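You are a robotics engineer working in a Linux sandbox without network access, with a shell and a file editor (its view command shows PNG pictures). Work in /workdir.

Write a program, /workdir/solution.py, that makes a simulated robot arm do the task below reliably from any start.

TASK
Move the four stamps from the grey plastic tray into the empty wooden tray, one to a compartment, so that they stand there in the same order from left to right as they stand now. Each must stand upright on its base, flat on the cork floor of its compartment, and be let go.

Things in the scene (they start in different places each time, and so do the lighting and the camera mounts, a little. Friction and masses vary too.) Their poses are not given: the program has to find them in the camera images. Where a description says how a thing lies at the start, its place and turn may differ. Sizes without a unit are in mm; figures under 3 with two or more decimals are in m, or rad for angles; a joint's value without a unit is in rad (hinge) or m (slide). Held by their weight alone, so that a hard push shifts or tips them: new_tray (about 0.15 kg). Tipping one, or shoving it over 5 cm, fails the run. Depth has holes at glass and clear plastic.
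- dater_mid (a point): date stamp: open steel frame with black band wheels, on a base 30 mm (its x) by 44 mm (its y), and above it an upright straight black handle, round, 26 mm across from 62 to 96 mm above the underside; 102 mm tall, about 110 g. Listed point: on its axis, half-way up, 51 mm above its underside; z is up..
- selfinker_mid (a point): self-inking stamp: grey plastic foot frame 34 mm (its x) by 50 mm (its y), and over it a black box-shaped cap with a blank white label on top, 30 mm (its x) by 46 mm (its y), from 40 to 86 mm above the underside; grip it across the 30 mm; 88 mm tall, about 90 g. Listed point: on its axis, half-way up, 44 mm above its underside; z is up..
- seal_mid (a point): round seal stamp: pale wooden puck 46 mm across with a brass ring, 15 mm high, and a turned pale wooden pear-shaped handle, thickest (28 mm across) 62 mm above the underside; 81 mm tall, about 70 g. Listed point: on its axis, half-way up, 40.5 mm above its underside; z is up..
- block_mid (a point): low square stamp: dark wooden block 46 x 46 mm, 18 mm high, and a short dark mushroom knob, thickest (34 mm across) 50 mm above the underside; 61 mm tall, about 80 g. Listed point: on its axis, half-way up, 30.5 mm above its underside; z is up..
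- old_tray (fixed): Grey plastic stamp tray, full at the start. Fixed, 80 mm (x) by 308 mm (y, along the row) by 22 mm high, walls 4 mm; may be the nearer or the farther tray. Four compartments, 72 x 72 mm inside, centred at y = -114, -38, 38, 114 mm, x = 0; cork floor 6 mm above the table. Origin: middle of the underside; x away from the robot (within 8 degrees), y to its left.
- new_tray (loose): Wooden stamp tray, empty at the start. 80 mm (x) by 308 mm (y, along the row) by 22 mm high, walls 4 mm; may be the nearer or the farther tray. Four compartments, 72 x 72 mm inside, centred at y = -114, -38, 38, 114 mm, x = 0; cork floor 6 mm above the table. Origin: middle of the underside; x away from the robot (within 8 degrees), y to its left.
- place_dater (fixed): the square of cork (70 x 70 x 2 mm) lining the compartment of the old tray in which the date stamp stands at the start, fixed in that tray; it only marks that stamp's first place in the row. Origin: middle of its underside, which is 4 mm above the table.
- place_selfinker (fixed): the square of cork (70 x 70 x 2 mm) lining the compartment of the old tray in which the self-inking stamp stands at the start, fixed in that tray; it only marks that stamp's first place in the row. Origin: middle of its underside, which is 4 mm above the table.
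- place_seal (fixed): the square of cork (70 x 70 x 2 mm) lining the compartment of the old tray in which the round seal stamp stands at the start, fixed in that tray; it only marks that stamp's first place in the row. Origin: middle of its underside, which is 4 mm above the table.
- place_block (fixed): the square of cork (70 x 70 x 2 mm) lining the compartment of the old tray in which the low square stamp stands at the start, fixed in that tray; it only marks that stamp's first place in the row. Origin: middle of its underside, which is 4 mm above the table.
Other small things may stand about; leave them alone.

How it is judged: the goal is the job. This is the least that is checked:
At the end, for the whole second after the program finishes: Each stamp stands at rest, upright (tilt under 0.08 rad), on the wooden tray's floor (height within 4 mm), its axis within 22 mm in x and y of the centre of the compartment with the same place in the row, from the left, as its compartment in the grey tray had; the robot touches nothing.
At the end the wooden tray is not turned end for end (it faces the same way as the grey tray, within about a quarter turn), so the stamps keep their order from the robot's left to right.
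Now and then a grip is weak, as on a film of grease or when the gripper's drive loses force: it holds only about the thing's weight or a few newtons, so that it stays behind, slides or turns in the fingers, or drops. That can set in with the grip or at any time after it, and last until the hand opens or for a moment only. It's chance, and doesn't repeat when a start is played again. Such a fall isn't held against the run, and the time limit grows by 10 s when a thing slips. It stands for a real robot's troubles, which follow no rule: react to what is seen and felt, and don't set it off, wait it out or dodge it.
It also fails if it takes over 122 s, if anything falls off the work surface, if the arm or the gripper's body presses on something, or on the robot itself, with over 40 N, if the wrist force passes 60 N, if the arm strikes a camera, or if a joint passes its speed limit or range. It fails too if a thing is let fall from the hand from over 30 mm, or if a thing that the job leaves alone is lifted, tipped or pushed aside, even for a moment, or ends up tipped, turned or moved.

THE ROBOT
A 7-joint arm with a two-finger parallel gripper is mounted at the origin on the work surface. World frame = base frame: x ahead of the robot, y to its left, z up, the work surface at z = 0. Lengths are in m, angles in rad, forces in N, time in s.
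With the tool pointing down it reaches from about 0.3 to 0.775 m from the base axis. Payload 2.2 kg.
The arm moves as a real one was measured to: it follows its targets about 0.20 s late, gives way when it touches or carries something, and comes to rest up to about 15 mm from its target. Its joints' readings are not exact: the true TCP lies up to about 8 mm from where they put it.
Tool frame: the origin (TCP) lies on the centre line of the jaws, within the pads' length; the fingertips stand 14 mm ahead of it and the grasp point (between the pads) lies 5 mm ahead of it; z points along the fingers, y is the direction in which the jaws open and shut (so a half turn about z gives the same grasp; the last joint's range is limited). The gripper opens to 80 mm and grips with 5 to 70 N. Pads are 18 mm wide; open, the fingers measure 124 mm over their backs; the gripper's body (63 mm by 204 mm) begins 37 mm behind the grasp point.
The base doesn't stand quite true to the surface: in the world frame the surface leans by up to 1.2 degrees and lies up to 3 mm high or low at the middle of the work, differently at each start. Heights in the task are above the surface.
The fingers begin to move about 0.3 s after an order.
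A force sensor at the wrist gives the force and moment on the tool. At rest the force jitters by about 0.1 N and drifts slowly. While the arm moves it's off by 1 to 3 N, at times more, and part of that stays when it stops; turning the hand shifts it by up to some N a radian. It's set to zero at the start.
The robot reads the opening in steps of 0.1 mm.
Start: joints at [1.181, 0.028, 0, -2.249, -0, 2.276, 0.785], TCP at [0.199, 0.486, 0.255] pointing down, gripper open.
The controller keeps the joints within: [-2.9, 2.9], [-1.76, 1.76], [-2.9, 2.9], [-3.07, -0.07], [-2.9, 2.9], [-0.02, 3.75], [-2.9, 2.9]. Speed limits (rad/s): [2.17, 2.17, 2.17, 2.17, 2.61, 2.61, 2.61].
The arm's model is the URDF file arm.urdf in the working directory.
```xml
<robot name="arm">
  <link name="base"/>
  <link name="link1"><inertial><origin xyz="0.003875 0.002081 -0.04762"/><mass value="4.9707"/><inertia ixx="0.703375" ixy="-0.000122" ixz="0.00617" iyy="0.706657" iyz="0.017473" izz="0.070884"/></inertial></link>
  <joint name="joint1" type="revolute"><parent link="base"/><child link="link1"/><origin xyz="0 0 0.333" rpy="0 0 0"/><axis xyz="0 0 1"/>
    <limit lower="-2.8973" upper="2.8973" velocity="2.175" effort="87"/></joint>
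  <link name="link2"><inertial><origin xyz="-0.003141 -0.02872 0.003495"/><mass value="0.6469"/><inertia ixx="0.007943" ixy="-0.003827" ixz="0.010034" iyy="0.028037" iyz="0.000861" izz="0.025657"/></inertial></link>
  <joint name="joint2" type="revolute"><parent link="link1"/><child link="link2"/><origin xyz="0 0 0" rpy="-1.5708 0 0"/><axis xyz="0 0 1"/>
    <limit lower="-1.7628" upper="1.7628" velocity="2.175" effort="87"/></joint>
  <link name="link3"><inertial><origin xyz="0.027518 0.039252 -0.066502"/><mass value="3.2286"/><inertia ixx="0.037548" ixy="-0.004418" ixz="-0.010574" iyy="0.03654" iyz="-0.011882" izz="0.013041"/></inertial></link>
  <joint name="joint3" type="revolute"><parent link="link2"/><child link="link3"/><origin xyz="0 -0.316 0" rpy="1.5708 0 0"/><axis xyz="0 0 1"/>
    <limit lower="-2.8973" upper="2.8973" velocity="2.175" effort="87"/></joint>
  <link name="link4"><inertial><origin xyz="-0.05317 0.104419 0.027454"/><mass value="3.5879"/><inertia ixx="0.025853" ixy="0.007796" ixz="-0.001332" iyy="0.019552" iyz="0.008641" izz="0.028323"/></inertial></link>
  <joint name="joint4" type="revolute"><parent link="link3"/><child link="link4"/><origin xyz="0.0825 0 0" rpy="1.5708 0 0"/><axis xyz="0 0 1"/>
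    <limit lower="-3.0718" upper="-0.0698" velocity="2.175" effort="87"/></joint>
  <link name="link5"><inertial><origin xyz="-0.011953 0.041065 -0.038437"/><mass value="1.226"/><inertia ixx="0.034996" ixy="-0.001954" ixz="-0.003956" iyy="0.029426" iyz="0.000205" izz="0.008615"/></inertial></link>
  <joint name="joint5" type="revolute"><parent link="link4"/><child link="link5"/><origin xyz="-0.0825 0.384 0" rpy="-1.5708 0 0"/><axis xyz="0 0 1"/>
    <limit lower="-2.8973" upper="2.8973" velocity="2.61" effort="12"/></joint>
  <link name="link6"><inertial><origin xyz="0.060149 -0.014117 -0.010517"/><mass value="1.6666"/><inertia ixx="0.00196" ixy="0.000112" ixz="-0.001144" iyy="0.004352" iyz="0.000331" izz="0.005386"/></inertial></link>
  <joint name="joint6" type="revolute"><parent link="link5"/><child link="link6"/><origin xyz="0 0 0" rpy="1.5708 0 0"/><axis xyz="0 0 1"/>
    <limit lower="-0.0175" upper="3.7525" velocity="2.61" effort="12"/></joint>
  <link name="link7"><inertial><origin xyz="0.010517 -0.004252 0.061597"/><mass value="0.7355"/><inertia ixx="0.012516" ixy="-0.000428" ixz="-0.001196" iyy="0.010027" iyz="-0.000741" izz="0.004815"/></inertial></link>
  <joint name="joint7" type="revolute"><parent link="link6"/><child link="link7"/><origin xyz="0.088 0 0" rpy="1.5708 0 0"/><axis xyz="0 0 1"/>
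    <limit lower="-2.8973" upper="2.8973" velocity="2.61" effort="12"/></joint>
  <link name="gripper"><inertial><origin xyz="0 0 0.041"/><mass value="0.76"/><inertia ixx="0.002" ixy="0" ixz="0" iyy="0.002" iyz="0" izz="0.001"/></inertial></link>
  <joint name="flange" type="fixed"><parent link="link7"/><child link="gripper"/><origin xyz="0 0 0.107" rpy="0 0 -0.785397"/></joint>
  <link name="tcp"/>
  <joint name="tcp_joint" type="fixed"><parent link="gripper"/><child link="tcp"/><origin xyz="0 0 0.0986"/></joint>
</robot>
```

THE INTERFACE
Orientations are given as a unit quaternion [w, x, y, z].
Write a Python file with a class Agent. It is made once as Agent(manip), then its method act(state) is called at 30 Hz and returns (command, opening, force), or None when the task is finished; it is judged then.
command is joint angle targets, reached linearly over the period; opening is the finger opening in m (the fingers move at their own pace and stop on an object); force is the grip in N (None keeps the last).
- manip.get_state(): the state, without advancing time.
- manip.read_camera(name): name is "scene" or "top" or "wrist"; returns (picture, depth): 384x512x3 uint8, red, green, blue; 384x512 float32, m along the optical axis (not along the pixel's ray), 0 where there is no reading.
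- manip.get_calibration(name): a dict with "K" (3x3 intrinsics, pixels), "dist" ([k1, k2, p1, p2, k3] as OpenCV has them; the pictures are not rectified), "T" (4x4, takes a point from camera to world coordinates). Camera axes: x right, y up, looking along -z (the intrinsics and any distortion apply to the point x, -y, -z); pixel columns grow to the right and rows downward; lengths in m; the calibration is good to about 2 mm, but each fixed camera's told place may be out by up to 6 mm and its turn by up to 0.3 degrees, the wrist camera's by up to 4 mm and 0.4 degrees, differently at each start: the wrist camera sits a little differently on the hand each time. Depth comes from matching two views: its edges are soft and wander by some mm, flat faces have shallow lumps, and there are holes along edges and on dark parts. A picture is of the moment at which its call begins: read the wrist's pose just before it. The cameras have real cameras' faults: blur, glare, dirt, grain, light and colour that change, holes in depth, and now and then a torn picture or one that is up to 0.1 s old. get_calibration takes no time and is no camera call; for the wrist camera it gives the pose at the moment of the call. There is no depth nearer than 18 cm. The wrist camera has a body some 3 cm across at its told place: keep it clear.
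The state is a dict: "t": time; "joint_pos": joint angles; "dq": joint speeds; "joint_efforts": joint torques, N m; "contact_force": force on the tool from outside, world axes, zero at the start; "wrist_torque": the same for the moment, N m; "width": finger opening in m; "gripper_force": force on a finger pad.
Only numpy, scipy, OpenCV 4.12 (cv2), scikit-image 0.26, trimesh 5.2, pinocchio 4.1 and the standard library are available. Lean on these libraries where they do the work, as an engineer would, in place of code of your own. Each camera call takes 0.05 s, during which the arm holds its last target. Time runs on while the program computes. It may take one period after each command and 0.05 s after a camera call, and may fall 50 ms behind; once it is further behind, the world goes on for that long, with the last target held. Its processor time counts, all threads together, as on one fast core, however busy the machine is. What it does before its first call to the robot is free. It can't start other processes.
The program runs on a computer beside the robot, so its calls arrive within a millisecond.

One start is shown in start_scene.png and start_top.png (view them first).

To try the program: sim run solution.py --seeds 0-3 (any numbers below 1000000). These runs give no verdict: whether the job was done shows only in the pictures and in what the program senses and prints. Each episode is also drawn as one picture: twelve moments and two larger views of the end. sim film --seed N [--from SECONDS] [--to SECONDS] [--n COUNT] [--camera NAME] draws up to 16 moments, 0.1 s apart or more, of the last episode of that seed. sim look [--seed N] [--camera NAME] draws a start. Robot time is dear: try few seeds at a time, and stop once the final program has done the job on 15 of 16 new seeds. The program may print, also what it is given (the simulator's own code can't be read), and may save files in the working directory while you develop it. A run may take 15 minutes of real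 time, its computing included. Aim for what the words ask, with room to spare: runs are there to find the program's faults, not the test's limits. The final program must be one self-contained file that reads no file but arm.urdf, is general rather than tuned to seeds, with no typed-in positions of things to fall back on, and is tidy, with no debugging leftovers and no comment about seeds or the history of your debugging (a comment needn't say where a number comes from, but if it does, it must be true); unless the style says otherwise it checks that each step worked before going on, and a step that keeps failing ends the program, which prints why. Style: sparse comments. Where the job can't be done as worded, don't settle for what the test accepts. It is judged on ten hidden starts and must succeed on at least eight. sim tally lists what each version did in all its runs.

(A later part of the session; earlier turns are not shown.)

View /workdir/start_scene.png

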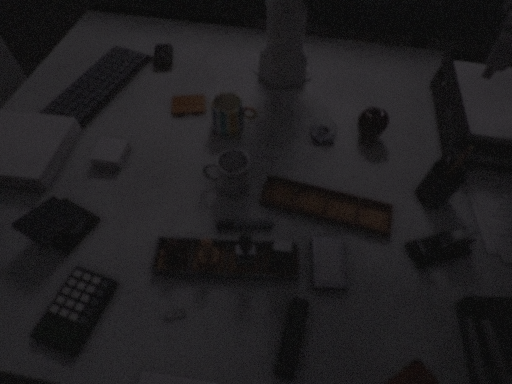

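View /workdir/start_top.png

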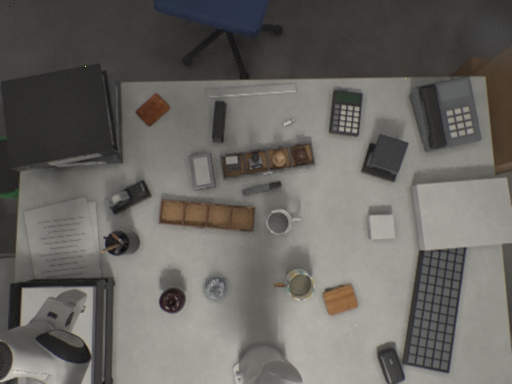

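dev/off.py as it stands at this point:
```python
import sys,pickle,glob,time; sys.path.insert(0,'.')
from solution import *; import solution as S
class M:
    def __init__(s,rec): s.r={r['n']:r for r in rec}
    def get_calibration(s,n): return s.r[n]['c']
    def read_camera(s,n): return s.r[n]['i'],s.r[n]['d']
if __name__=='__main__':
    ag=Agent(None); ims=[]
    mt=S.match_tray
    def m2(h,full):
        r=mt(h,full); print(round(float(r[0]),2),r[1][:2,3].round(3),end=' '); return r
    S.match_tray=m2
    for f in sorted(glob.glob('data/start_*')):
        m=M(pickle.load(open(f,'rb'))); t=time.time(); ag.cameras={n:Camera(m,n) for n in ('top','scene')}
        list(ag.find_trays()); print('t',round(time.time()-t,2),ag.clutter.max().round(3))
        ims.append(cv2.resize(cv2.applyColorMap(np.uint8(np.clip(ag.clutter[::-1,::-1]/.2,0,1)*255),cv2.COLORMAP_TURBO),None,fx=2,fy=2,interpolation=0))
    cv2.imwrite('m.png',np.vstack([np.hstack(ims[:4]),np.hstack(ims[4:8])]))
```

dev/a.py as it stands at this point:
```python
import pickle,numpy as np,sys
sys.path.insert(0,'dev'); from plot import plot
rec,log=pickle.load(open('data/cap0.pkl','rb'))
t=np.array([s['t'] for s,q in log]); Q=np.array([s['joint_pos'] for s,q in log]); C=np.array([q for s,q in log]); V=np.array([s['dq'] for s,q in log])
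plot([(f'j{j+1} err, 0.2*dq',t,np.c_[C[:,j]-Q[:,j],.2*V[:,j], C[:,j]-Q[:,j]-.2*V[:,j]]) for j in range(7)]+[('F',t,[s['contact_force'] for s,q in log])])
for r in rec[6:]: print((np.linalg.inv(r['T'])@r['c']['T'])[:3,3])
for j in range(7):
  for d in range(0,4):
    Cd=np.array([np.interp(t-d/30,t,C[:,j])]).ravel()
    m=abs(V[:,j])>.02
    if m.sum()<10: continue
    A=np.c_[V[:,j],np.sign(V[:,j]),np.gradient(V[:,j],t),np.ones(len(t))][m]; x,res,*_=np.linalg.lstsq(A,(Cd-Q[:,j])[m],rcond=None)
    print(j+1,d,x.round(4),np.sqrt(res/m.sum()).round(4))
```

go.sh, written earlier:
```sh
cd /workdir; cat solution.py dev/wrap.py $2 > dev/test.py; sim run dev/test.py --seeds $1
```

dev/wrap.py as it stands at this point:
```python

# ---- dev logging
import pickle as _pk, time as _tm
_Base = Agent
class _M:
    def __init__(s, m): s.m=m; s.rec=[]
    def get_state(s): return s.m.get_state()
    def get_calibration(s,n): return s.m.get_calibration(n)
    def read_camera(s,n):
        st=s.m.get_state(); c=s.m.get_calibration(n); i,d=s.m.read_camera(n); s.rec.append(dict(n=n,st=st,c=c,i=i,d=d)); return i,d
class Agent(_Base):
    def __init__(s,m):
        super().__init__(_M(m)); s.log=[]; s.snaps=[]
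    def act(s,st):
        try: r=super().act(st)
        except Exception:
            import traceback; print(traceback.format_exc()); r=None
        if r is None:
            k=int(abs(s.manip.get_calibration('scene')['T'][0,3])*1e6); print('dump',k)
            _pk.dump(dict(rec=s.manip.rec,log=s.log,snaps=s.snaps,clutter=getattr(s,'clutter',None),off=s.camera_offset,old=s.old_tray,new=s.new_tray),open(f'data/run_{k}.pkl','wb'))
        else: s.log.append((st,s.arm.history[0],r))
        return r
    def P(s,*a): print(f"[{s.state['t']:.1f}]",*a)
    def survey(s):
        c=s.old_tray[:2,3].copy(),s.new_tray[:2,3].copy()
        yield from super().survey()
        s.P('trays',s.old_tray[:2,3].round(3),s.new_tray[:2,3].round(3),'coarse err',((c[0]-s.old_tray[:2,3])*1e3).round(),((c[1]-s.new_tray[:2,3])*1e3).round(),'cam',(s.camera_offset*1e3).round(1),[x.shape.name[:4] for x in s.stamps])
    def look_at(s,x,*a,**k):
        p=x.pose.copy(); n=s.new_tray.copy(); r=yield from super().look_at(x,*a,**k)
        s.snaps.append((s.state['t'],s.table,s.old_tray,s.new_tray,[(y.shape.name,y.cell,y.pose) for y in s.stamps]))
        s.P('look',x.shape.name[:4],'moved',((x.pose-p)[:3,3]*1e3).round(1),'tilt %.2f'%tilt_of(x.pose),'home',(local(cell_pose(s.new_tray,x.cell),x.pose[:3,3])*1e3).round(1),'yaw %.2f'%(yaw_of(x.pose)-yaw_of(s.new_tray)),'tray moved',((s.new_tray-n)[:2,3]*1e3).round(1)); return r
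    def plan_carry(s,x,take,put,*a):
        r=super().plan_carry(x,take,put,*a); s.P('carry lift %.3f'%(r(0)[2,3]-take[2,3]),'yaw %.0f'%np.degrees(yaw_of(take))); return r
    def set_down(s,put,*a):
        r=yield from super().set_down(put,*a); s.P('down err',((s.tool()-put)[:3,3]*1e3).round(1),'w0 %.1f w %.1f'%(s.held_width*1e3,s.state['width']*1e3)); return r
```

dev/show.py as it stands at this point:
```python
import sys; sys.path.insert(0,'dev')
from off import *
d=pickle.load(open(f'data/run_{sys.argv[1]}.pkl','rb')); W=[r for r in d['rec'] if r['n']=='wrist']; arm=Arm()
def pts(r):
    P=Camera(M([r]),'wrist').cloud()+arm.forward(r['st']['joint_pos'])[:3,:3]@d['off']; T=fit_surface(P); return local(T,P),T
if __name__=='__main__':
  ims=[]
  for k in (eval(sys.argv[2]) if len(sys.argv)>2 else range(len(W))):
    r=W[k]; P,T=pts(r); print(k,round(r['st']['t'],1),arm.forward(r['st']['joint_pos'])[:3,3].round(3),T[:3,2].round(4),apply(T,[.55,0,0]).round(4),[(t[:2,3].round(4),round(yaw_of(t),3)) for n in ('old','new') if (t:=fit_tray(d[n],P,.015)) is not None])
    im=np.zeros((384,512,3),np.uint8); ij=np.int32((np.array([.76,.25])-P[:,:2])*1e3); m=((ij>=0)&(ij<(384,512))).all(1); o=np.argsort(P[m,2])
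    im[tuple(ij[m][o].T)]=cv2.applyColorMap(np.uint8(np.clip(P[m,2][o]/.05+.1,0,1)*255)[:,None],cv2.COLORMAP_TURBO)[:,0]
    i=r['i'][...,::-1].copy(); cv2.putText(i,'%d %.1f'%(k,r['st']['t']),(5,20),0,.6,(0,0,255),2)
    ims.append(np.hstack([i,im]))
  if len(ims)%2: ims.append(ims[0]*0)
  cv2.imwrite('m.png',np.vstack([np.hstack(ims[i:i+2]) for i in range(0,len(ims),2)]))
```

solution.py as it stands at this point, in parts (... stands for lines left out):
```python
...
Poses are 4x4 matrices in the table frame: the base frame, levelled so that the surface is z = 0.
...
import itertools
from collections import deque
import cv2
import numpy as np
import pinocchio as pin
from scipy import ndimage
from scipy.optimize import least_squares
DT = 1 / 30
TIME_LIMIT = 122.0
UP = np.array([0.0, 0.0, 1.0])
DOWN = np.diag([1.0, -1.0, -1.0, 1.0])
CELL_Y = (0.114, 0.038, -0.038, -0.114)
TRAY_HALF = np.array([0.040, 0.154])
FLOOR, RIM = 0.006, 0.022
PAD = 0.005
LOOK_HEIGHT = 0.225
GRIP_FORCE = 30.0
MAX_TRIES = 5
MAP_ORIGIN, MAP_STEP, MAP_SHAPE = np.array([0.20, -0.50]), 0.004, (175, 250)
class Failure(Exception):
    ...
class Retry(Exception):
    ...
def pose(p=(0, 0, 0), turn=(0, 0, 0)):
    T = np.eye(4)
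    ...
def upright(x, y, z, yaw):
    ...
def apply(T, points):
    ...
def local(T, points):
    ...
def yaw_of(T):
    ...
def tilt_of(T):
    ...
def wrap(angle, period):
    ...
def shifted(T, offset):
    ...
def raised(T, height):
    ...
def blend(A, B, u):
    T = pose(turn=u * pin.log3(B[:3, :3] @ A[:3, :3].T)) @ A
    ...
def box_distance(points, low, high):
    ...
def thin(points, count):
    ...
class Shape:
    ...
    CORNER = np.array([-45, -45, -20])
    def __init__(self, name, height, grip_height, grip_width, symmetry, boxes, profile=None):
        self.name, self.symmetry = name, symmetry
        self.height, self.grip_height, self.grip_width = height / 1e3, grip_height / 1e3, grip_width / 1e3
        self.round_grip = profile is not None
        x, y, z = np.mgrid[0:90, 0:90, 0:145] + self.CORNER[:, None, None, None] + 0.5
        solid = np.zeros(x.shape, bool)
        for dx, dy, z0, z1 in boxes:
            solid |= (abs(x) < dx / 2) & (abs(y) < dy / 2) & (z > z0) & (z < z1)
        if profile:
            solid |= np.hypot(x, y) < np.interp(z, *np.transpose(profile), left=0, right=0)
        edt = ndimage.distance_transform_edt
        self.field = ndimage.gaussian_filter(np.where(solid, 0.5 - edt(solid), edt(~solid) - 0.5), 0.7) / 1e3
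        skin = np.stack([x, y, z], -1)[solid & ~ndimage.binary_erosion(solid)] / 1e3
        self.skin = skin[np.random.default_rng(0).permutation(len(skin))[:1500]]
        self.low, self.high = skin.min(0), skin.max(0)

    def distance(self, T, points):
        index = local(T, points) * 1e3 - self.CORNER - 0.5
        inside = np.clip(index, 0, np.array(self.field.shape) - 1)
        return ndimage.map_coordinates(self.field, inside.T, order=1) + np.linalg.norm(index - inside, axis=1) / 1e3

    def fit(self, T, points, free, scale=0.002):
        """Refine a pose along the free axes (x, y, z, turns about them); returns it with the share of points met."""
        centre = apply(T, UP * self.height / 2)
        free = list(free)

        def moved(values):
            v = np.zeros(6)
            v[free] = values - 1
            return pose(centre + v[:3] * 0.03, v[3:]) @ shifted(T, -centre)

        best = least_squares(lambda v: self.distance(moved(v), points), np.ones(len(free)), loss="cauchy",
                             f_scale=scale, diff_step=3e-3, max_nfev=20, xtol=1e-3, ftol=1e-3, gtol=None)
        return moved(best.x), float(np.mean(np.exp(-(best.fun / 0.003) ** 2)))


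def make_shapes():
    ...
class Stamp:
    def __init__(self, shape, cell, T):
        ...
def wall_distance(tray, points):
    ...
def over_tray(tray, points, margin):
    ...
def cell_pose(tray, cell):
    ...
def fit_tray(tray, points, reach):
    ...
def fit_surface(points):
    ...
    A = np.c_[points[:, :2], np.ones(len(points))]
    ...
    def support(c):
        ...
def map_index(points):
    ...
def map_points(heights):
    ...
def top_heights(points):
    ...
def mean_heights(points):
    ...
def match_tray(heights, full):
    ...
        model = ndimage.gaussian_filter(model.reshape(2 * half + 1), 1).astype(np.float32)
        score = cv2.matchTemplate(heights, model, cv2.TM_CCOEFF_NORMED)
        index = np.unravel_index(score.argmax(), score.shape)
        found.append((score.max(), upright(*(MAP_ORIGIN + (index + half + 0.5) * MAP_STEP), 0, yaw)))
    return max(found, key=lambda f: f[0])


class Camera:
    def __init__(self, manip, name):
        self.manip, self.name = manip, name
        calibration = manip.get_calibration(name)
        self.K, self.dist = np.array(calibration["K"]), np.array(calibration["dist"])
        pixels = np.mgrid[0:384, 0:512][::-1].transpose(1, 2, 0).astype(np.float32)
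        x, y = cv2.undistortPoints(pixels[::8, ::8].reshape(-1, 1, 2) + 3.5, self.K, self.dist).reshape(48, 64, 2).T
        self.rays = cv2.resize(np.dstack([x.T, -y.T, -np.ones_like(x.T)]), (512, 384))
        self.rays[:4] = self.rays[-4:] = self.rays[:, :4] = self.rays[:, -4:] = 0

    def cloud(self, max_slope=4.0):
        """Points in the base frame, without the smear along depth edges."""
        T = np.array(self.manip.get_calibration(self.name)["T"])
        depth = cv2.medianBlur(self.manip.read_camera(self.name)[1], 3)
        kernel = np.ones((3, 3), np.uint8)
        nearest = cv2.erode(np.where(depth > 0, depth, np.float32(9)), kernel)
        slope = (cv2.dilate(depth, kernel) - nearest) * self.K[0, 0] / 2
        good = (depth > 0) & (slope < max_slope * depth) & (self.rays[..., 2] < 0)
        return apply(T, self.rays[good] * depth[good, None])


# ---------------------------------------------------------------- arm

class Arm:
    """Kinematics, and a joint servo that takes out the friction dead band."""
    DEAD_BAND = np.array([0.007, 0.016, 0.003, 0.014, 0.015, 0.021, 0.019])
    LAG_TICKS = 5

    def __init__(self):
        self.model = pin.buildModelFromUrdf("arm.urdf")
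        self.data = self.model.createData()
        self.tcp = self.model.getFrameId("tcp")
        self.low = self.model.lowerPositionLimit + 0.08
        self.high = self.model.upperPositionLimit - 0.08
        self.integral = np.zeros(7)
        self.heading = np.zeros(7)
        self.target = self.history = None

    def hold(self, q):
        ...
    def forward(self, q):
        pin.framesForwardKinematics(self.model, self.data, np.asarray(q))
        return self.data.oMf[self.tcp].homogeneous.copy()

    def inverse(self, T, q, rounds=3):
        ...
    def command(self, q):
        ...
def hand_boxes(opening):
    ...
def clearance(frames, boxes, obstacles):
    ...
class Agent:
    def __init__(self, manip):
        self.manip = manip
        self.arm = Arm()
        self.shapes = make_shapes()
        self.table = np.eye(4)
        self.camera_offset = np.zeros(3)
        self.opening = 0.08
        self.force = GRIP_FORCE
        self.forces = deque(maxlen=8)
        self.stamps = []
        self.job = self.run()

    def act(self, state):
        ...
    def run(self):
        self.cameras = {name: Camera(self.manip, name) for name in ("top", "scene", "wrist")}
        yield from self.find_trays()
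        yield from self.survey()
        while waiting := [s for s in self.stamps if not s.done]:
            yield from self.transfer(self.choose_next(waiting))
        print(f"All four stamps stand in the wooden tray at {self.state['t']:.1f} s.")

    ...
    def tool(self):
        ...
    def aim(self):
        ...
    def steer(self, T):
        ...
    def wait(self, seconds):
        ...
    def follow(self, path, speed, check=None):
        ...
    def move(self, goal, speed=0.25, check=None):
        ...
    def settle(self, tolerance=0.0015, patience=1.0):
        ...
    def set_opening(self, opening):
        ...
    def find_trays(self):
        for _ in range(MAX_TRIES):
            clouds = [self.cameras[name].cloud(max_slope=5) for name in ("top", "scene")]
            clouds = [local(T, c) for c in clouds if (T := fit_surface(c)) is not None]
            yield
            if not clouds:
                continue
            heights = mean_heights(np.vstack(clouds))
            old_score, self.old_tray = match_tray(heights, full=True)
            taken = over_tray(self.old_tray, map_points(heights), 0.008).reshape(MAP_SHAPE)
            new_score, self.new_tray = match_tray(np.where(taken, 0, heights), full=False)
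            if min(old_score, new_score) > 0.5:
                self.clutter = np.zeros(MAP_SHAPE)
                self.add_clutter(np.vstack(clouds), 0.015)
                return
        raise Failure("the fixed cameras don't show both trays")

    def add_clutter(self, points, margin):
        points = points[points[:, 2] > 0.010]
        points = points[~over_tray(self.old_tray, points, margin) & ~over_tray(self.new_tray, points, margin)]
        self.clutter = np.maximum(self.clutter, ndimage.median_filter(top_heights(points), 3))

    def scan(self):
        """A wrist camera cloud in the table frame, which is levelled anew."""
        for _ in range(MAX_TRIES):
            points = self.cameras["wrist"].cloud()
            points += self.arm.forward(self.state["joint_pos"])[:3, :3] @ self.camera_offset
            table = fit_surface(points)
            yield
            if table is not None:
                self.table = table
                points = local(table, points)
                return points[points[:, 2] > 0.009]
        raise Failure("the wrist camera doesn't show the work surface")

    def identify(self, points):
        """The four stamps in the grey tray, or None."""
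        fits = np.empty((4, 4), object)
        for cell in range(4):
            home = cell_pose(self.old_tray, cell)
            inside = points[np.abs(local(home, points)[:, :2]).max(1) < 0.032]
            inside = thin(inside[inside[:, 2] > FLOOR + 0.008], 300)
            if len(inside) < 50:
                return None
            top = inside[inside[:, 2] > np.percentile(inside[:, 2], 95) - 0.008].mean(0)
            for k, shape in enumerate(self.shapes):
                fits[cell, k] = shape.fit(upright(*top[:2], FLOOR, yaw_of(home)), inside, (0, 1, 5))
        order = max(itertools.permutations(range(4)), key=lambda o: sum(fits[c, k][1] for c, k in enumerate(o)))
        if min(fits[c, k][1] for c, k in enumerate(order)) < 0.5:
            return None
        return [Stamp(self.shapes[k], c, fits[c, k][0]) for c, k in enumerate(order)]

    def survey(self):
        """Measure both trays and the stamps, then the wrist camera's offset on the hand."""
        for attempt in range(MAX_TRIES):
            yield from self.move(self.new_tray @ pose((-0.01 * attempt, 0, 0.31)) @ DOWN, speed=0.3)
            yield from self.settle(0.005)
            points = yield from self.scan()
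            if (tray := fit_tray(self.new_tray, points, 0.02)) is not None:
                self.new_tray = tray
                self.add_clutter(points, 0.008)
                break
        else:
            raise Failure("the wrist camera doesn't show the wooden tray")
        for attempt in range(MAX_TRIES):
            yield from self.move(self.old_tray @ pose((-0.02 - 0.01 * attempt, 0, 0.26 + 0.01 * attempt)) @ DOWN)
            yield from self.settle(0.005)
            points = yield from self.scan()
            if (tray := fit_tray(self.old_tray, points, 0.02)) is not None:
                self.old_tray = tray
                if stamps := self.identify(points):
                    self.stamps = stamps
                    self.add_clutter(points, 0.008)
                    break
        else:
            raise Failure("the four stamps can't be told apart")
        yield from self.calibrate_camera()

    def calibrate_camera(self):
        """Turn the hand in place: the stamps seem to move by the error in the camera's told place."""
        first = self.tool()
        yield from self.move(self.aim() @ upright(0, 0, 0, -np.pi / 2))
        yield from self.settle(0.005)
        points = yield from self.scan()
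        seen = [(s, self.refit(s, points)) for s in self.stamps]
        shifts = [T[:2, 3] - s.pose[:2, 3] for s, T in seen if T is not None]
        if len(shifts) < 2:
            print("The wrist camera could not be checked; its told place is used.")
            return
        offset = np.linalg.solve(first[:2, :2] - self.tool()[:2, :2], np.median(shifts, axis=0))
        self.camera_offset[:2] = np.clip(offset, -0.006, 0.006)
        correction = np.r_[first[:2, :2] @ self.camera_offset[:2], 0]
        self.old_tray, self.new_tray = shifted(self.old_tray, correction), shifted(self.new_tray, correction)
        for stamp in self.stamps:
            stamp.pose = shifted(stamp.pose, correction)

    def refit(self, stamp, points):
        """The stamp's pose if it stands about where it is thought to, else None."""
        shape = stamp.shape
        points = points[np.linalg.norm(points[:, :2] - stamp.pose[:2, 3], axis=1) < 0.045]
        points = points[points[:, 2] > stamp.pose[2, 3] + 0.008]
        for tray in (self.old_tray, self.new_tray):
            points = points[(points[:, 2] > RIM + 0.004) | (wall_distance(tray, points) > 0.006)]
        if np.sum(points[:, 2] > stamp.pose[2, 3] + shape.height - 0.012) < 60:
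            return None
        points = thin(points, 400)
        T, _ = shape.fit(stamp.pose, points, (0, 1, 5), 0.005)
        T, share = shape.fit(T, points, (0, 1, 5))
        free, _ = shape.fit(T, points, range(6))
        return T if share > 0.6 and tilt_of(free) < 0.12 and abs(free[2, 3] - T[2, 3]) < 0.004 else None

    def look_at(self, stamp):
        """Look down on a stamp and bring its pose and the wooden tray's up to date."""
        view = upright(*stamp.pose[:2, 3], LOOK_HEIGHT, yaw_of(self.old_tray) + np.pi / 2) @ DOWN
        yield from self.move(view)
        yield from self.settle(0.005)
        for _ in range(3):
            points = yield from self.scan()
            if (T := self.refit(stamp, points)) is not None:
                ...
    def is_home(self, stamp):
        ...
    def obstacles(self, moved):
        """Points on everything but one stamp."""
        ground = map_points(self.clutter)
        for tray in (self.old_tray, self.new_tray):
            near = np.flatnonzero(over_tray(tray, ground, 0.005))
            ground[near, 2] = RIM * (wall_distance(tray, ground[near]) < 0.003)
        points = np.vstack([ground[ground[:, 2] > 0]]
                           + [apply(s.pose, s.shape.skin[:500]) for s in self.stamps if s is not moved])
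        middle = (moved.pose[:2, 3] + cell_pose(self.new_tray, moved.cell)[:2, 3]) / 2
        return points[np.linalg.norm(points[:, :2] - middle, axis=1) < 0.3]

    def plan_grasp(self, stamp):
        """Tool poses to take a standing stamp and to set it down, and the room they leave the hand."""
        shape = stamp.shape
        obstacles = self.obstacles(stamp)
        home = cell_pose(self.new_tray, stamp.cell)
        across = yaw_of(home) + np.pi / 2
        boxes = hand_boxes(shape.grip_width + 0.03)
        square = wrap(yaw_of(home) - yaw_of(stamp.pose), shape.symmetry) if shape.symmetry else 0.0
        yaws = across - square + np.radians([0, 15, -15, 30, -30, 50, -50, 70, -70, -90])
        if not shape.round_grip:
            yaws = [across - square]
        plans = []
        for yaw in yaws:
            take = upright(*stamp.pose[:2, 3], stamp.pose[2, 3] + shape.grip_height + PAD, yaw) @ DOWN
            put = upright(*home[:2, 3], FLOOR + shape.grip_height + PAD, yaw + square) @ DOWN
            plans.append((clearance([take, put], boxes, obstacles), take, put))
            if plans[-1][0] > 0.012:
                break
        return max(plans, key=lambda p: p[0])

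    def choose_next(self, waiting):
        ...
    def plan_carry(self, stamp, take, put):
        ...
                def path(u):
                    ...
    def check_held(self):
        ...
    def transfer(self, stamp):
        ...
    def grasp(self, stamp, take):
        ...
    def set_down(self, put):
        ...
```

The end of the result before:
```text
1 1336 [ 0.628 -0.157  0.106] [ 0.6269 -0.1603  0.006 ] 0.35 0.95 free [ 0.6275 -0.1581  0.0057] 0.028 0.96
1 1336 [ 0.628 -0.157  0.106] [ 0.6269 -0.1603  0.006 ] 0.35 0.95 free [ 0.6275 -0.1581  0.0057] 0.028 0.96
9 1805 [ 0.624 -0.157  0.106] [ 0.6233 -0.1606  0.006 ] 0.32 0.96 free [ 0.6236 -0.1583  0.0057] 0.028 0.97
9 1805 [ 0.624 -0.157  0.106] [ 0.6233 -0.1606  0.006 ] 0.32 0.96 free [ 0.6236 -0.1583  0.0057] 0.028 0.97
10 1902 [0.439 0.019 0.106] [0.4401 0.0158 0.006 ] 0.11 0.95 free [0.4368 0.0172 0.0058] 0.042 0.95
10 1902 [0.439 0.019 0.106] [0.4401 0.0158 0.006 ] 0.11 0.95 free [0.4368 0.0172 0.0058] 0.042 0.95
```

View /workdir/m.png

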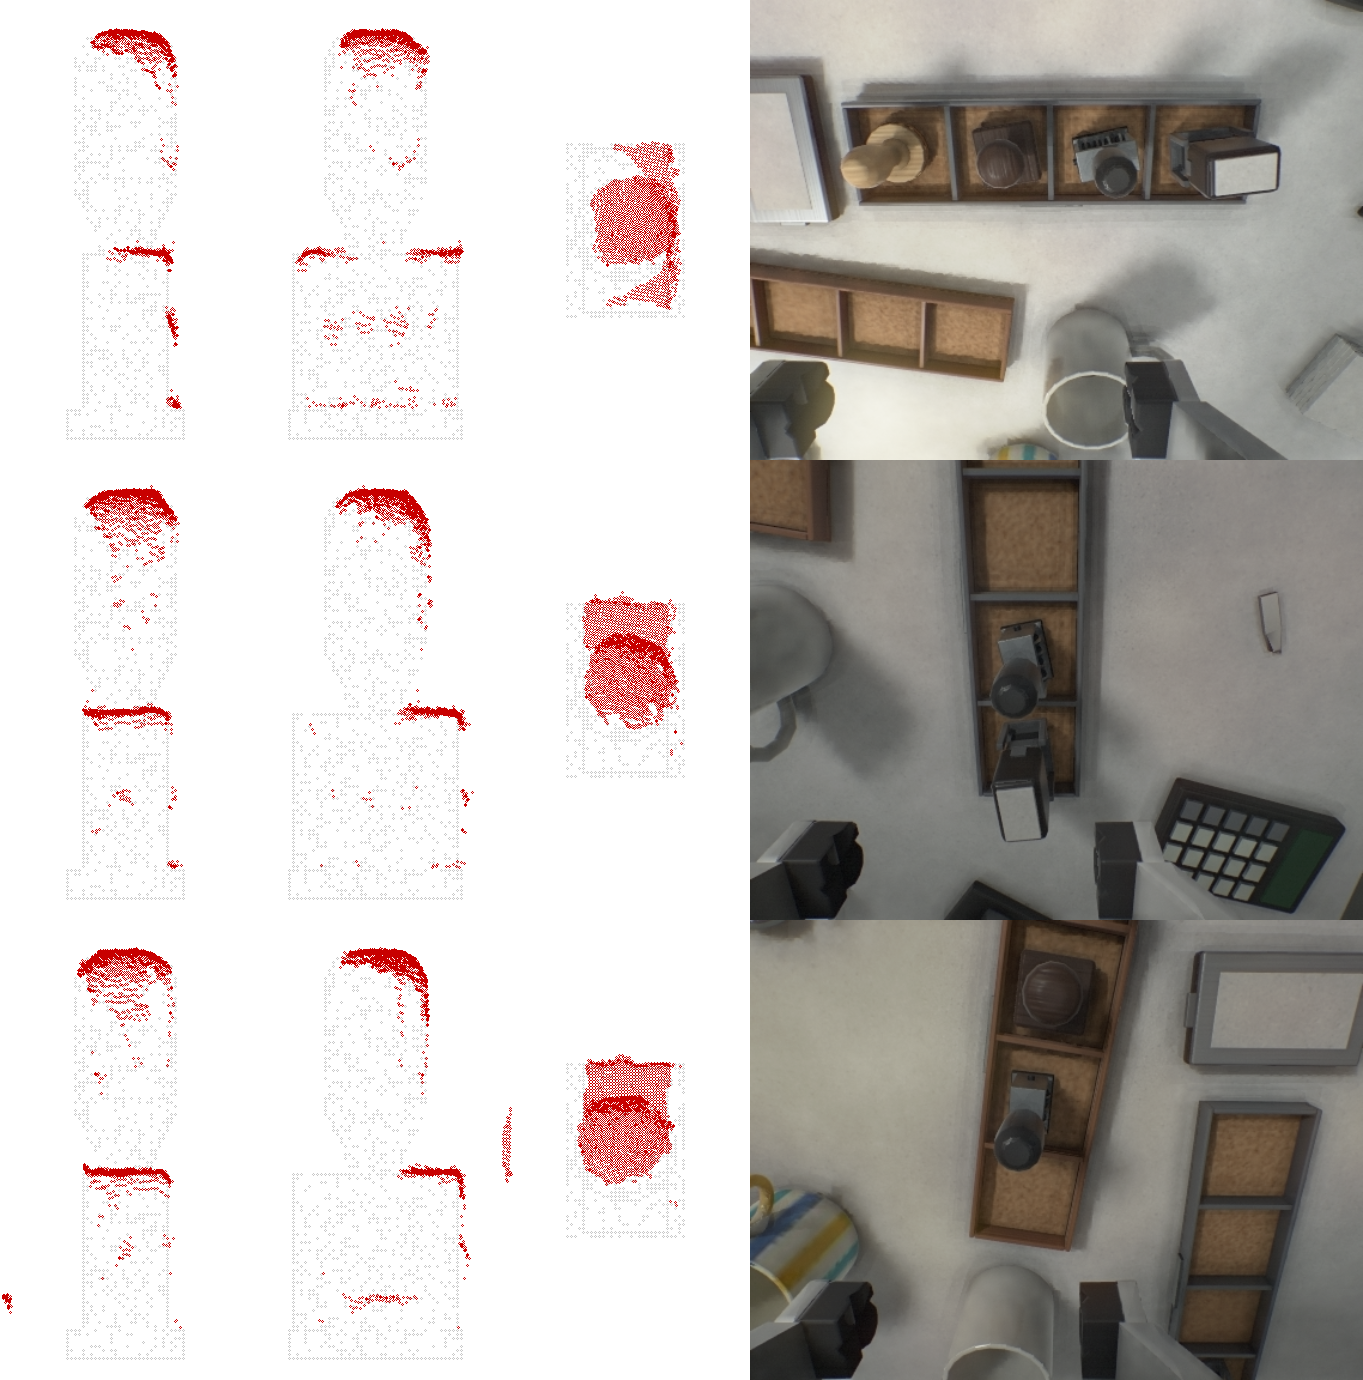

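```bash
cd /workdir; cat > dev/f.py <<'E'
import sys; sys.path.insert(0,'dev')
from off import *
arm=Arm(); base=make_shapes(); import copy
runs=[(pickle.load(open(f'data/run_{k}.pkl','rb')),v) for k,v in ((921485,(1,2,3,5)),(935236,(1,4,5)))]
for sig,slope,sc in [(0,4,.002),(0,7,.002),(1.5,4,.003),(1.5,7,.003),(2.5,4,.003),(2.5,7,.003),(2,10,.004)]:
  sh={}
  for s in base:
    s=copy.copy(s); s.field=ndimage.gaussian_filter(s.field,sig); sh[s.name]=s
  print('==',sig,slope,sc)
  for d,vs in runs:
    W=[r for r in d['rec'] if r['n']=='wrist']; out=[]
    for v in vs[:2]:
        P=Camera(M([W[v]]),'wrist').cloud(slope); P=local(fit_surface(P),P); tr=fit_tray(d['old'],P,.015); o=[tr[:2,3]]; f=[]
        P=P[(P[:,2]>.014)&((P[:,2]>.026)|(wall_distance(tr,P)>.006))]
        for n,c,T in d['snaps'][0][4]:
            Q=thin(P[np.linalg.norm(P[:,:2]-T[:2,3],axis=1)<.04],400)
            T,s=sh[n].fit(T,Q,(0,1,5),sc); o.append(T[:2,3]); f.append(round(tilt_of(sh[n].fit(T,Q,range(6),sc)[0]),2))
        out.append(np.array(o))
    print(' '.join(f'{n}{((b-a)*1e3).round(1)}' for n,a,b in zip(['tray']+[x[0][:4] for x in d['snaps'][0][4]],*out)),np.array(f))
E
python dev/f.py
```

```text
== 0 4 0.002
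tray[ 2.8 -3.1] squa[ 3.9 -3.1] self[ 6.3 -6.9] seal[ 2.9 -3.4] date[ 4.1 -2.9] [0.   0.06 0.   0.02]
tray[ 0.6 -5.1] seal[ 0.7 -4.1] squa[ 2.3 -6.1] date[ 1.6 -4.2] self[ 3.  -3.5] [0.02 0.01 0.03 0.11]
== 0 7 0.002
tray[ 2.9 -3.3] squa[ 3.6 -3.2] self[ 4.5 -5.5] seal[ 3.  -3.3] date[ 4.  -3.2] [0.   0.04 0.01 0.02]
tray[ 0.8 -5.3] seal[ 0.7 -4.2] squa[ 1.9 -6. ] date[ 1.5 -4.6] self[ 2.3 -4. ] [0.02 0.   0.02 0.06]
== 1.5 4 0.003
tray[ 2.8 -3.1] squa[ 3.6 -3.1] self[ 5.4 -6.2] seal[ 2.8 -3.2] date[ 4.  -3.1] [0.01 0.05 0.   0.02]
tray[ 0.6 -5.1] seal[ 0.6 -4.1] squa[ 1.9 -5.7] date[ 1.4 -4.4] self[ 2.1 -3.9] [0.02 0.01 0.02 0.09]
== 1.5 7 0.003
tray[ 2.9 -3.3] squa[ 3.4 -3.2] self[ 4.1 -4.9] seal[ 3.  -3.2] date[ 3.9 -3.3] [0.01 0.04 0.01 0.02]
tray[ 0.8 -5.3] seal[ 0.6 -4.1] squa[ 1.6 -5.6] date[ 1.3 -4.7] self[ 1.8 -4.3] [0.02 0.   0.02 0.07]
== 2.5 4 0.003
tray[ 2.8 -3.1] squa[ 3.2 -3. ] self[ 4.4 -5. ] seal[ 2.6 -3. ] date[ 3.9 -3.2] [0.01 0.04 0.01 0.02]
tray[ 0.6 -5.1] seal[ 0.3 -4.1] squa[ 1.2 -5.1] date[ 1.1 -4.6] self[ 1.4 -4.1] [0.02 0.01 0.02 0.08]
== 2.5 7 0.003
tray[ 2.9 -3.3] squa[ 3.1 -3.1] self[ 3.5 -4.1] seal[ 2.7 -2.9] date[ 3.8 -3.3] [0.01 0.03 0.01 0.03]
tray[ 0.8 -5.3] seal[ 0.4 -4.1] squa[ 1.1 -5.1] date[ 1.1 -4.6] self[ 1.2 -4.4] [0.01 0.   0.02 0.07]
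== 2 10 0.004
tray[ 3.3 -3.1] squa[ 3.5 -3.2] self[ 3.9 -4. ] seal[ 2.8 -3. ] date[ 3.8 -3.3] [0.01 0.05 0.01 0.03]
tray[ 0.9 -4.9] seal[ 0.6 -4.1] squa[ 1.4 -5.3] date[ 1.1 -4.6] self[ 0.7 -4.5] [0.02 0.01 0.02 0.07]
```

```bash
cd /workdir; python - <<'E'
s=open('solution.py').read()
def rep(a,b):
    global s
    assert s.count(a)==1,a
    s=s.replace(a,b)
def between(a,b,new):
    global s
    i=s.index(a); j=s.index(b,i); s=s[:i]+new+s[j:]
rep("edt(~solid) - 0.5), 0.7)","edt(~solid) - 0.5), 2.5)")
rep("free, scale=0.002)","free, scale=0.003)")
between("class Camera:","# ---------------------------------------------------------------- arm",'''class Camera:
    def __init__(self, manip, name):
        self.manip, self.name = manip, name
        calibration = manip.get_calibration(name)
        self.K, self.dist, self.told_pose = (np.array(calibration[key]) for key in ("K", "dist", "T"))
        pixels = np.mgrid[0:384, 0:512][::-1].transpose(1, 2, 0).astype(np.float32)
        x, y = cv2.undistortPoints(pixels[::8, ::8].reshape(-1, 1, 2) + 3.5, self.K, self.dist).reshape(48, 64, 2).T
        self.rays = cv2.resize(np.dstack([x.T, -y.T, -np.ones_like(x.T)]), (512, 384))
        self.rays[:4] = self.rays[-4:] = self.rays[:, :4] = self.rays[:, -4:] = 0
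        self.depth = None

    def cloud(self, max_slope):
        """Points in the camera's frame, without the smear along depth edges."""
        self.depth = depth = cv2.medianBlur(self.manip.read_camera(self.name)[1], 3)
        kernel = np.ones((3, 3), np.uint8)
        nearest = cv2.erode(np.where(depth > 0, depth, np.float32(9)), kernel)
        slope = (cv2.dilate(depth, kernel) - nearest) * self.K[0, 0] / 2
        good = (depth > 0) & (slope < max_slope * depth) & (self.rays[..., 2] < 0)
        return self.rays[good] * depth[good, None]


''')
rep("        self.target = self.history = None\n","        self.twist = np.eye(4)\n        self.target = self.history = None\n")
rep("homogeneous.copy()","homogeneous @ self.twist")
rep("        self.camera_offset = np.zeros(3)\n","")
rep('''        yield from self.find_trays()
''','''        joints = self.manip.get_state()["joint_pos"]
        self.mount = np.linalg.inv(self.arm.forward(joints)) @ self.cameras["wrist"].told_pose
        yield from self.find_trays()
''')
rep('''[self.cameras[name].cloud(max_slope=5) for name in ("top", "scene")]''','''[apply(c.told_pose, c.cloud(max_slope=5)) for c in (self.cameras["top"], self.cameras["scene"])]''')
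between("    def scan(self):","    def identify",'''    def scan(self):
        """A wrist camera view: the joints and the cloud."""
        for _ in range(MAX_TRIES):
            view = self.manip.get_state()["joint_pos"], self.cameras["wrist"].cloud(max_slope=7)
            yield
            if (points := self.level(view)) is not None:
                return view, points
        raise Failure("the wrist camera doesn't show the work surface")

    def level(self, view):
        """Take the table frame from a view, and return the view's points that stand above it."""
        points = apply(self.arm.forward(view[0]) @ self.mount, view[1])
        if (table := fit_surface(points)) is None:
            return None
        self.table = table
        points = local(table, points)
        return points[points[:, 2] > 0.009]

''')
between("    def survey(self):","    def refit",'''    def survey(self):
        """Measure both trays and the stamps from above."""
        for attempt in range(MAX_TRIES):
            yield from self.move(self.new_tray @ pose((-0.01 * attempt, 0, 0.31)) @ DOWN, speed=0.3)
            yield from self.settle(0.005)
            over_new, points = yield from self.scan()
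            if (tray := fit_tray(self.new_tray, points, 0.02)) is not None:
                self.new_tray = tray
                break
        else:
            raise Failure("the wrist camera doesn't show the wooden tray")
        for attempt in range(MAX_TRIES):
            yield from self.move(self.old_tray @ pose((-0.01 * attempt, 0, 0.275 + 0.005 * attempt)) @ DOWN)
            yield from self.settle(0.005)
            over_old, points = yield from self.scan()
            if (tray := fit_tray(self.old_tray, points, 0.02)) is not None:
                self.old_tray = tray
                if stamps := self.identify(points):
                    self.stamps = stamps
                    break
        else:
            raise Failure("the four stamps can't be told apart")
        yield from self.move(self.aim() @ upright(0, 0, 0, -np.pi / 2))
        yield from self.settle(0.005)
        turned, _ = yield from self.scan()
        self.calibrate_mount(over_old, turned)
        self.calibrate_twist(over_old, over_new)
        for view in (over_new, over_old):
            points = self.level(view)
            self.update_trays(points, self.arm.forward(view[0]))
            self.add_clutter(points, 0.008)
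        for stamp in self.stamps:
            if (T := self.refit(stamp, points)) is not None:
                stamp.pose = T

    def calibrate_mount(self, first, turned):
        """When the hand turns in place, the stamps seem to move by the error in the camera's told place."""
        points = self.level(turned)
        shifts = [T[:2, 3] - s.pose[:2, 3] for s in self.stamps if (T := self.refit(s, points)) is not None]
        if shifts:
            turn = (self.arm.forward(first[0]) - self.arm.forward(turned[0]))[:2, :2]
            self.mount[:2, 3] += np.clip(np.linalg.solve(turn, np.median(shifts, axis=0)), -0.006, 0.006)

    def calibrate_twist(self, *views):
        """When the hand travels, a tray seems to move sideways by the error in the hand's read turn."""
        near = min(self.old_tray, self.new_tray, key=lambda T: T[0, 3])
        trays = [fit_tray(near, self.level(view), 0.02) for view in views]
        if all(T is not None for T in trays):
            shift = trays[1][:2, 3] - trays[0][:2, 3]
            way = (self.arm.forward(views[1][0]) - self.arm.forward(views[0][0]))[:2, 3]
            twist = (way[1] * shift[0] - way[0] * shift[1]) / (way @ way)
            self.arm.twist = upright(0, 0, 0, np.clip(twist, -0.06, 0.06))

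    def update_trays(self, points, tool):
        """Refit the tray under the hand; the arm's small errors make views from afar less true."""
        old, new = (abs(local(T, tool[:3, 3])[0]) for T in (self.old_tray, self.new_tray))
        if old < new and (tray := fit_tray(self.old_tray, points, 0.01)) is not None:
            self.old_tray = tray
        if new < 0.1 and (tray := fit_tray(self.new_tray, points, 0.02)) is not None:
            self.new_tray, self.table_at_new = tray, self.table

''')
rep("points[:, :2] - stamp.pose[:2, 3], axis=1) < 0.045]","points[:, :2] - stamp.pose[:2, 3], axis=1) < 0.04]")
rep("tilt_of(free) < 0.12","tilt_of(free) < 0.15")
rep('''            points = yield from self.scan()
            if (T := self.refit(stamp, points)) is not None:
                stamp.pose = T
                if (tray := fit_tray(self.new_tray, points, 0.01)) is not None:
                    self.new_tray = tray
''','''            _, points = yield from self.scan()
            self.update_trays(points, self.tool())
            if (T := self.refit(stamp, points)) is not None:
                stamp.pose = T
''')
rep("            plans.append(","            put = np.linalg.inv(self.table) @ self.table_at_new @ put\n            plans.append(")
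rep("self.table = np.eye(4)","self.table = self.table_at_new = np.eye(4)")
rep("[apply(s.pose, s.shape.skin[:500])","[apply(s.pose, s.shape.skin[:500])")
rep("''Move","''Move") if 0 else 0
rep("inside = thin(inside[inside[:, 2] > FLOOR + 0.008], 300)","inside = thin(inside[inside[:, 2] > RIM + 0.001], 300)")
open('solution.py','w').write(s)
s=open('dev/wrap.py').read()
rep("off=s.camera_offset","mount=s.mount,twist=s.arm.twist")
rep("'cam',(s.camera_offset*1e3).round(1)","'cam',((s.mount-m0)[:3,3]*1e3).round(1),'twist %.3f'%yaw_of(s.arm.twist)")
rep("        yield from super().survey()","        m0=s.mount.copy(); yield from super().survey()")
open('dev/wrap.py','w').write(s)
s=open('dev/show.py').read()
rep("P=Camera(M([r]),'wrist').cloud()+arm.forward(r['st']['joint_pos'])[:3,:3]@d['off']; T=fit_surface(P);","arm.twist=d['twist']; P=apply(arm.forward(r['st']['joint_pos'])@d['mount'],Camera(M([r]),'wrist').cloud(7)); T=fit_surface(P); T=np.eye(4) if T is None else T;")
open('dev/show.py','w').write(s)
E
cat > dev/hold.py <<'E'
_B2=Agent
class Agent(_B2):
    def grasp(s,x,take):
        yield from super().grasp(x,take); s.manip.read_camera('wrist'); s.manip.rec[-1].update(n='held',name=x.shape.name,rel=np.linalg.inv(s.tool())@x.pose,k=0)
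    def settle(s,*a):
        yield from super().settle(*a)
        if s.opening==0: s.manip.read_camera('wrist'); s.manip.rec[-1].update(n='held',k=1)
E
time bash dev/go.sh 2-7 dev/hold.py
```

```text
seed 2: ran (48.38 s, 0.24 s of it while the program computed)
  peaks (forces smoothed over 0.04 s; joint_speed as a share of its limit): {'wrist_N': 4.79, 'joint_speed': 0.68}
  printed:
    [6.8] trays [ 0.468 -0.081] [ 0.661 -0.09 ] coarse err [-6. 11.] [-7. 12.] cam [ 3.6 -1.7  0. ] twist 0.000 ['date', 'squa', 'seal', 'self']
    [9.2] look self moved [-4.8 -1.7  0. ] tilt 0.00 home [-172.4  -17.9   -0. ] yaw 0.30 tray moved [0. 0.]
    [9.2] carry lift 0.030 yaw 100
    [17.5] down err [-1.7  0.3 -3.4] w0 30.1 w 30.1
    [20.0] look self moved [-0.9  0.5  0. ] tilt 0.01 home [ 2.2 -0.9  1.7] yaw 0.05 tray moved [-4.3  1.9]
    [21.5] look seal moved [-1.8  0.3  0. ] tilt 0.00 home [-177.1   -6.8   -0. ] yaw -0.86 tray moved [0. 0.]
    [21.5] carry lift 0.040 yaw 84
    [30.7] down err [-1.9 -0.  -1.1] w0 26.4 w 26.4
    [33.2] look seal moved [-0.1  0.9 -0. ] tilt 0.01 home [-2.4  0.3 -3.2] yaw 2.63 tray moved [2.5 0.3]
    [34.7] look squa moved [0.9 1.3 0. ] tilt 0.00 home [-195.   -12.8   -0. ] yaw 0.18 tray moved [0. 0.]
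    [34.7] carry lift 0.040 yaw 93
    [44.2] down err [-2.1  0.  -1.2] w0 32.3 w 32.3
    Stopped at 47.0 s: the square stamp is lost
    dump 938046
seed 3: ran (59.03 s, 0.25 s of it while the program computed)
  peaks (forces smoothed over 0.04 s; joint_speed as a share of its limit): {'wrist_N': 9.08, 'joint_speed': 0.58}
  printed:
    [6.3] trays [ 0.584 -0.009] [ 0.448 -0.077] coarse err [-6.  7.] [-6.  7.] cam [0.8 0.1 0. ] twist 0.029 ['seal', 'self', 'squa', 'date']
    [7.8] look date moved [-0.7  0.2  0. ] tilt 0.00 home [139.5  85.7  -0. ] yaw 0.22 tray moved [0. 0.]
    [7.8] carry lift 0.030 yaw 97
    [16.3] down err [ 1.5  0.7 -0.7] w0 25.0 w 25.0
    [18.8] look date moved [0.6 2.4 0. ] tilt 0.01 home [ 0.7  2.5 -0.2] yaw 0.02 tray moved [-1.8 -0. ]
    [21.2] look squa moved [-0.4  1.2  0. ] tilt 0.00 home [137.1  78.5  -0. ] yaw 0.17 tray moved [0. 0.]
    [21.2] carry lift 0.030 yaw 94
    [29.9] down err [ 0.9 -0.5 -0. ] w0 32.3 w 32.3
    [32.5] look squa moved [1.  0.9 0. ] tilt 0.00 home [-1.1  0.3 -1. ] yaw -0.00 tray moved [2.1 0.5]
    [34.9] look self moved [-0.6  1.2  0. ] tilt 0.00 home [122.8  75.3  -0. ] yaw 0.31 tray moved [0. 0.]
    [34.9] carry lift 0.030 yaw 102
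    [42.6] down err [ 1.  -0.1 12.4] w0 29.9 w 29.9
    [45.1] look self moved [4.  1.8 0. ] tilt 0.00 home [ 2.8  1.6 -0.6] yaw 0.01 tray moved [1.  0.5]
    [46.6] look seal moved [-0.3  3.4  0. ] tilt 0.00 home [111.3  82.5  -0. ] yaw -0.69 tray moved [0. 0.]
    [46.6] carry lift 0.030 yaw 85
    [55.2] down err [ 1.   0.5 -0.8] w0 26.3 w 26.3
    [57.7] look seal moved [ 3.8  0.  -0. ] tilt 0.00 home [ 3.4 -0.8 -0.4] yaw -2.90 tray moved [0.4 1.2]
    All four stamps stand in the wooden tray at 57.7 s.
    dump 925680
seed 4: ran (58.79 s, 0.38 s of it while the program computed)
  peaks (forces smoothed over 0.04 s; joint_speed as a share of its limit): {'wrist_N': 4.68, 'joint_speed': 0.63}
  printed:
    [6.8] trays [ 0.552 -0.073] [ 0.688 -0.106] coarse err [-10.  11.] [-10.   8.] cam [ 0.4 -0.2  0. ] twist 0.043 ['date', 'self', 'seal', 'squa']
    [9.4] look squa moved [ 0.4 -0.9  0. ] tilt 0.00 home [-142.1   13.    -0. ] yaw 0.08 tray moved [0. 0.]
    [9.4] carry lift 0.030 yaw 88
    [18.2] down err [-1.7  0.5 -3.5] w0 32.3 w 32.3
    [20.8] look squa moved [-2.7 -1.2  0. ] tilt 0.00 home [-4.9 -3.   1.9] yaw 0.02 tray moved [1.  1.4]
    [22.3] look seal moved [-0.1  0.9  0. ] tilt 0.00 home [-144.2   23.2   -0. ] yaw 0.57 tray moved [0. 0.]
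    [22.3] carry lift 0.030 yaw 84
    [31.0] down err [-1.5  0.9 -2.9] w0 26.4 w 26.3
    [33.5] look seal moved [0.9 1.9 0. ] tilt 0.01 home [ 1.1  1.7 -2.8] yaw -2.36 tray moved [-0.2  0.4]
    [35.0] look self moved [-0.6  0.8  0. ] tilt 0.00 home [-139.1   18.6   -0. ] yaw 0.00 tray moved [0. 0.]
    [35.0] carry lift 0.030 yaw 84
    [43.0] down err [-1.6  0.8  0.8] w0 29.9 w 29.9
    [45.5] look self moved [-1.3  0.   0. ] tilt 0.01 home [-1.1 -0.4 -2.8] yaw 0.00 tray moved [-0.2  0.3]
    [47.0] look date moved [-0.8  2.3  0. ] tilt 0.00 home [-137.1   22.9   -0. ] yaw -0.12 tray moved [0. 0.]
    [47.0] carry lift 0.030 yaw 77
    [55.0] down err [-1.3  0.4  1.1] w0 25.0 w 25.0
    [57.4] look date moved [-3.5 -0.2  0. ] tilt 0.01 home [-3.3 -2.1 -2.9] yaw -0.06 tray moved [-0.9  1.7]
    All four stamps stand in the wooden tray at 57.4 s.
    dump 945624
seed 5: ran (33.7 s, 0.15 s of it while the program computed)
  peaks (forces smoothed over 0.04 s; joint_speed as a share of its limit): {'wrist_N': 5.25, 'joint_speed': 0.63}
  printed:
    [6.2] trays [ 0.664 -0.035] [0.488 0.039] coarse err [-6.  9.] [-10.   7.] cam [-2.  -1.9  0. ] twist 0.036 ['date', 'self', 'squa', 'seal']
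    [7.7] look date moved [-0.7  2.5  0. ] tilt 0.00 home [172.3 -39.8  -0. ] yaw -0.14 tray moved [0. 0.]
    [7.7] carry lift 0.030 yaw 73
    [16.2] down err [-0.2  0.   1.2] w0 25.2 w 25.2
    [18.6] look date moved [-3.4 -1.3  0. ] tilt 0.00 home [-1.8 -5.6  2.1] yaw 0.03 tray moved [-2.4  4.1]
    [20.8] look self moved [-0.3  1.1  0. ] tilt 0.00 home [187.7 -51.9  -0. ] yaw 0.09 tray moved [0. 0.]
    [20.8] carry lift 0.030 yaw 86
    [29.6] down err [ 0.4 -0.3 -1. ] w0 29.9 w 29.9
    Stopped at 32.4 s: the self-inking stamp is lost
    dump 927818
seed 6: ran (20.17 s, 0.21 s of it while the program computed)
  peaks (forces smoothed over 0.04 s; joint_speed as a share of its limit): {'wrist_N': 8.66, 'joint_speed': 0.62}
  printed:
    [6.7] trays [ 0.558 -0.036] [ 0.712 -0.001] coarse err [-4. 10.] [-6. 15.] cam [ 1. -1.  0.] twist 0.035 ['seal', 'squa', 'self', 'date']
    [8.2] look seal moved [-0.3  3.5  0. ] tilt 0.00 home [-154.7  -42.5   -0. ] yaw -0.63 tray moved [0. 0.]
    [8.2] carry lift 0.030 yaw 86
    [16.3] down err [ 0.5  0.4 15.8] w0 26.4 w 26.4
    Stopped at 18.9 s: the seal stamp is lost
    dump 933029
seed 7: ran (20.58 s, 0.18 s of it while the program computed)
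  peaks (forces smoothed over 0.04 s; joint_speed as a share of its limit): {'wrist_N': 4.84, 'joint_speed': 0.64}
  printed:
    [6.2] trays [0.656 0.05 ] [0.472 0.056] coarse err [-10.   8.] [-10.  10.] cam [1.5 0.2 0. ] twist 0.041 ['seal', 'date', 'squa', 'self']
    [7.8] look self moved [ 0.9 -0.4  0. ] tilt 0.00 home [164.5 -21.1  -0. ] yaw -0.30 tray moved [0. 0.]
    [7.8] carry lift 0.030 yaw 77
    [16.6] down err [ 0.6 -0.1 -1.8] w0 30.1 w 30.1
    Stopped at 19.3 s: the self-inking stamp is lost
    dump 909059
seed 2 drawn, picture: /workdir/pics/film_17_2.png
seed 3 drawn, picture: /workdir/pics/film_17_3.png
seed 4 drawn, picture: /workdir/pics/film_17_4.png
seed 5 drawn, picture: /workdir/pics/film_17_5.png
seed 6 drawn, picture: /workdir/pics/film_17_6.png
seed 7 drawn, picture: /workdir/pics/film_17_7.png
6 run

real	2m52.420s
user	0m0.043s
sys	0m0.012s
```

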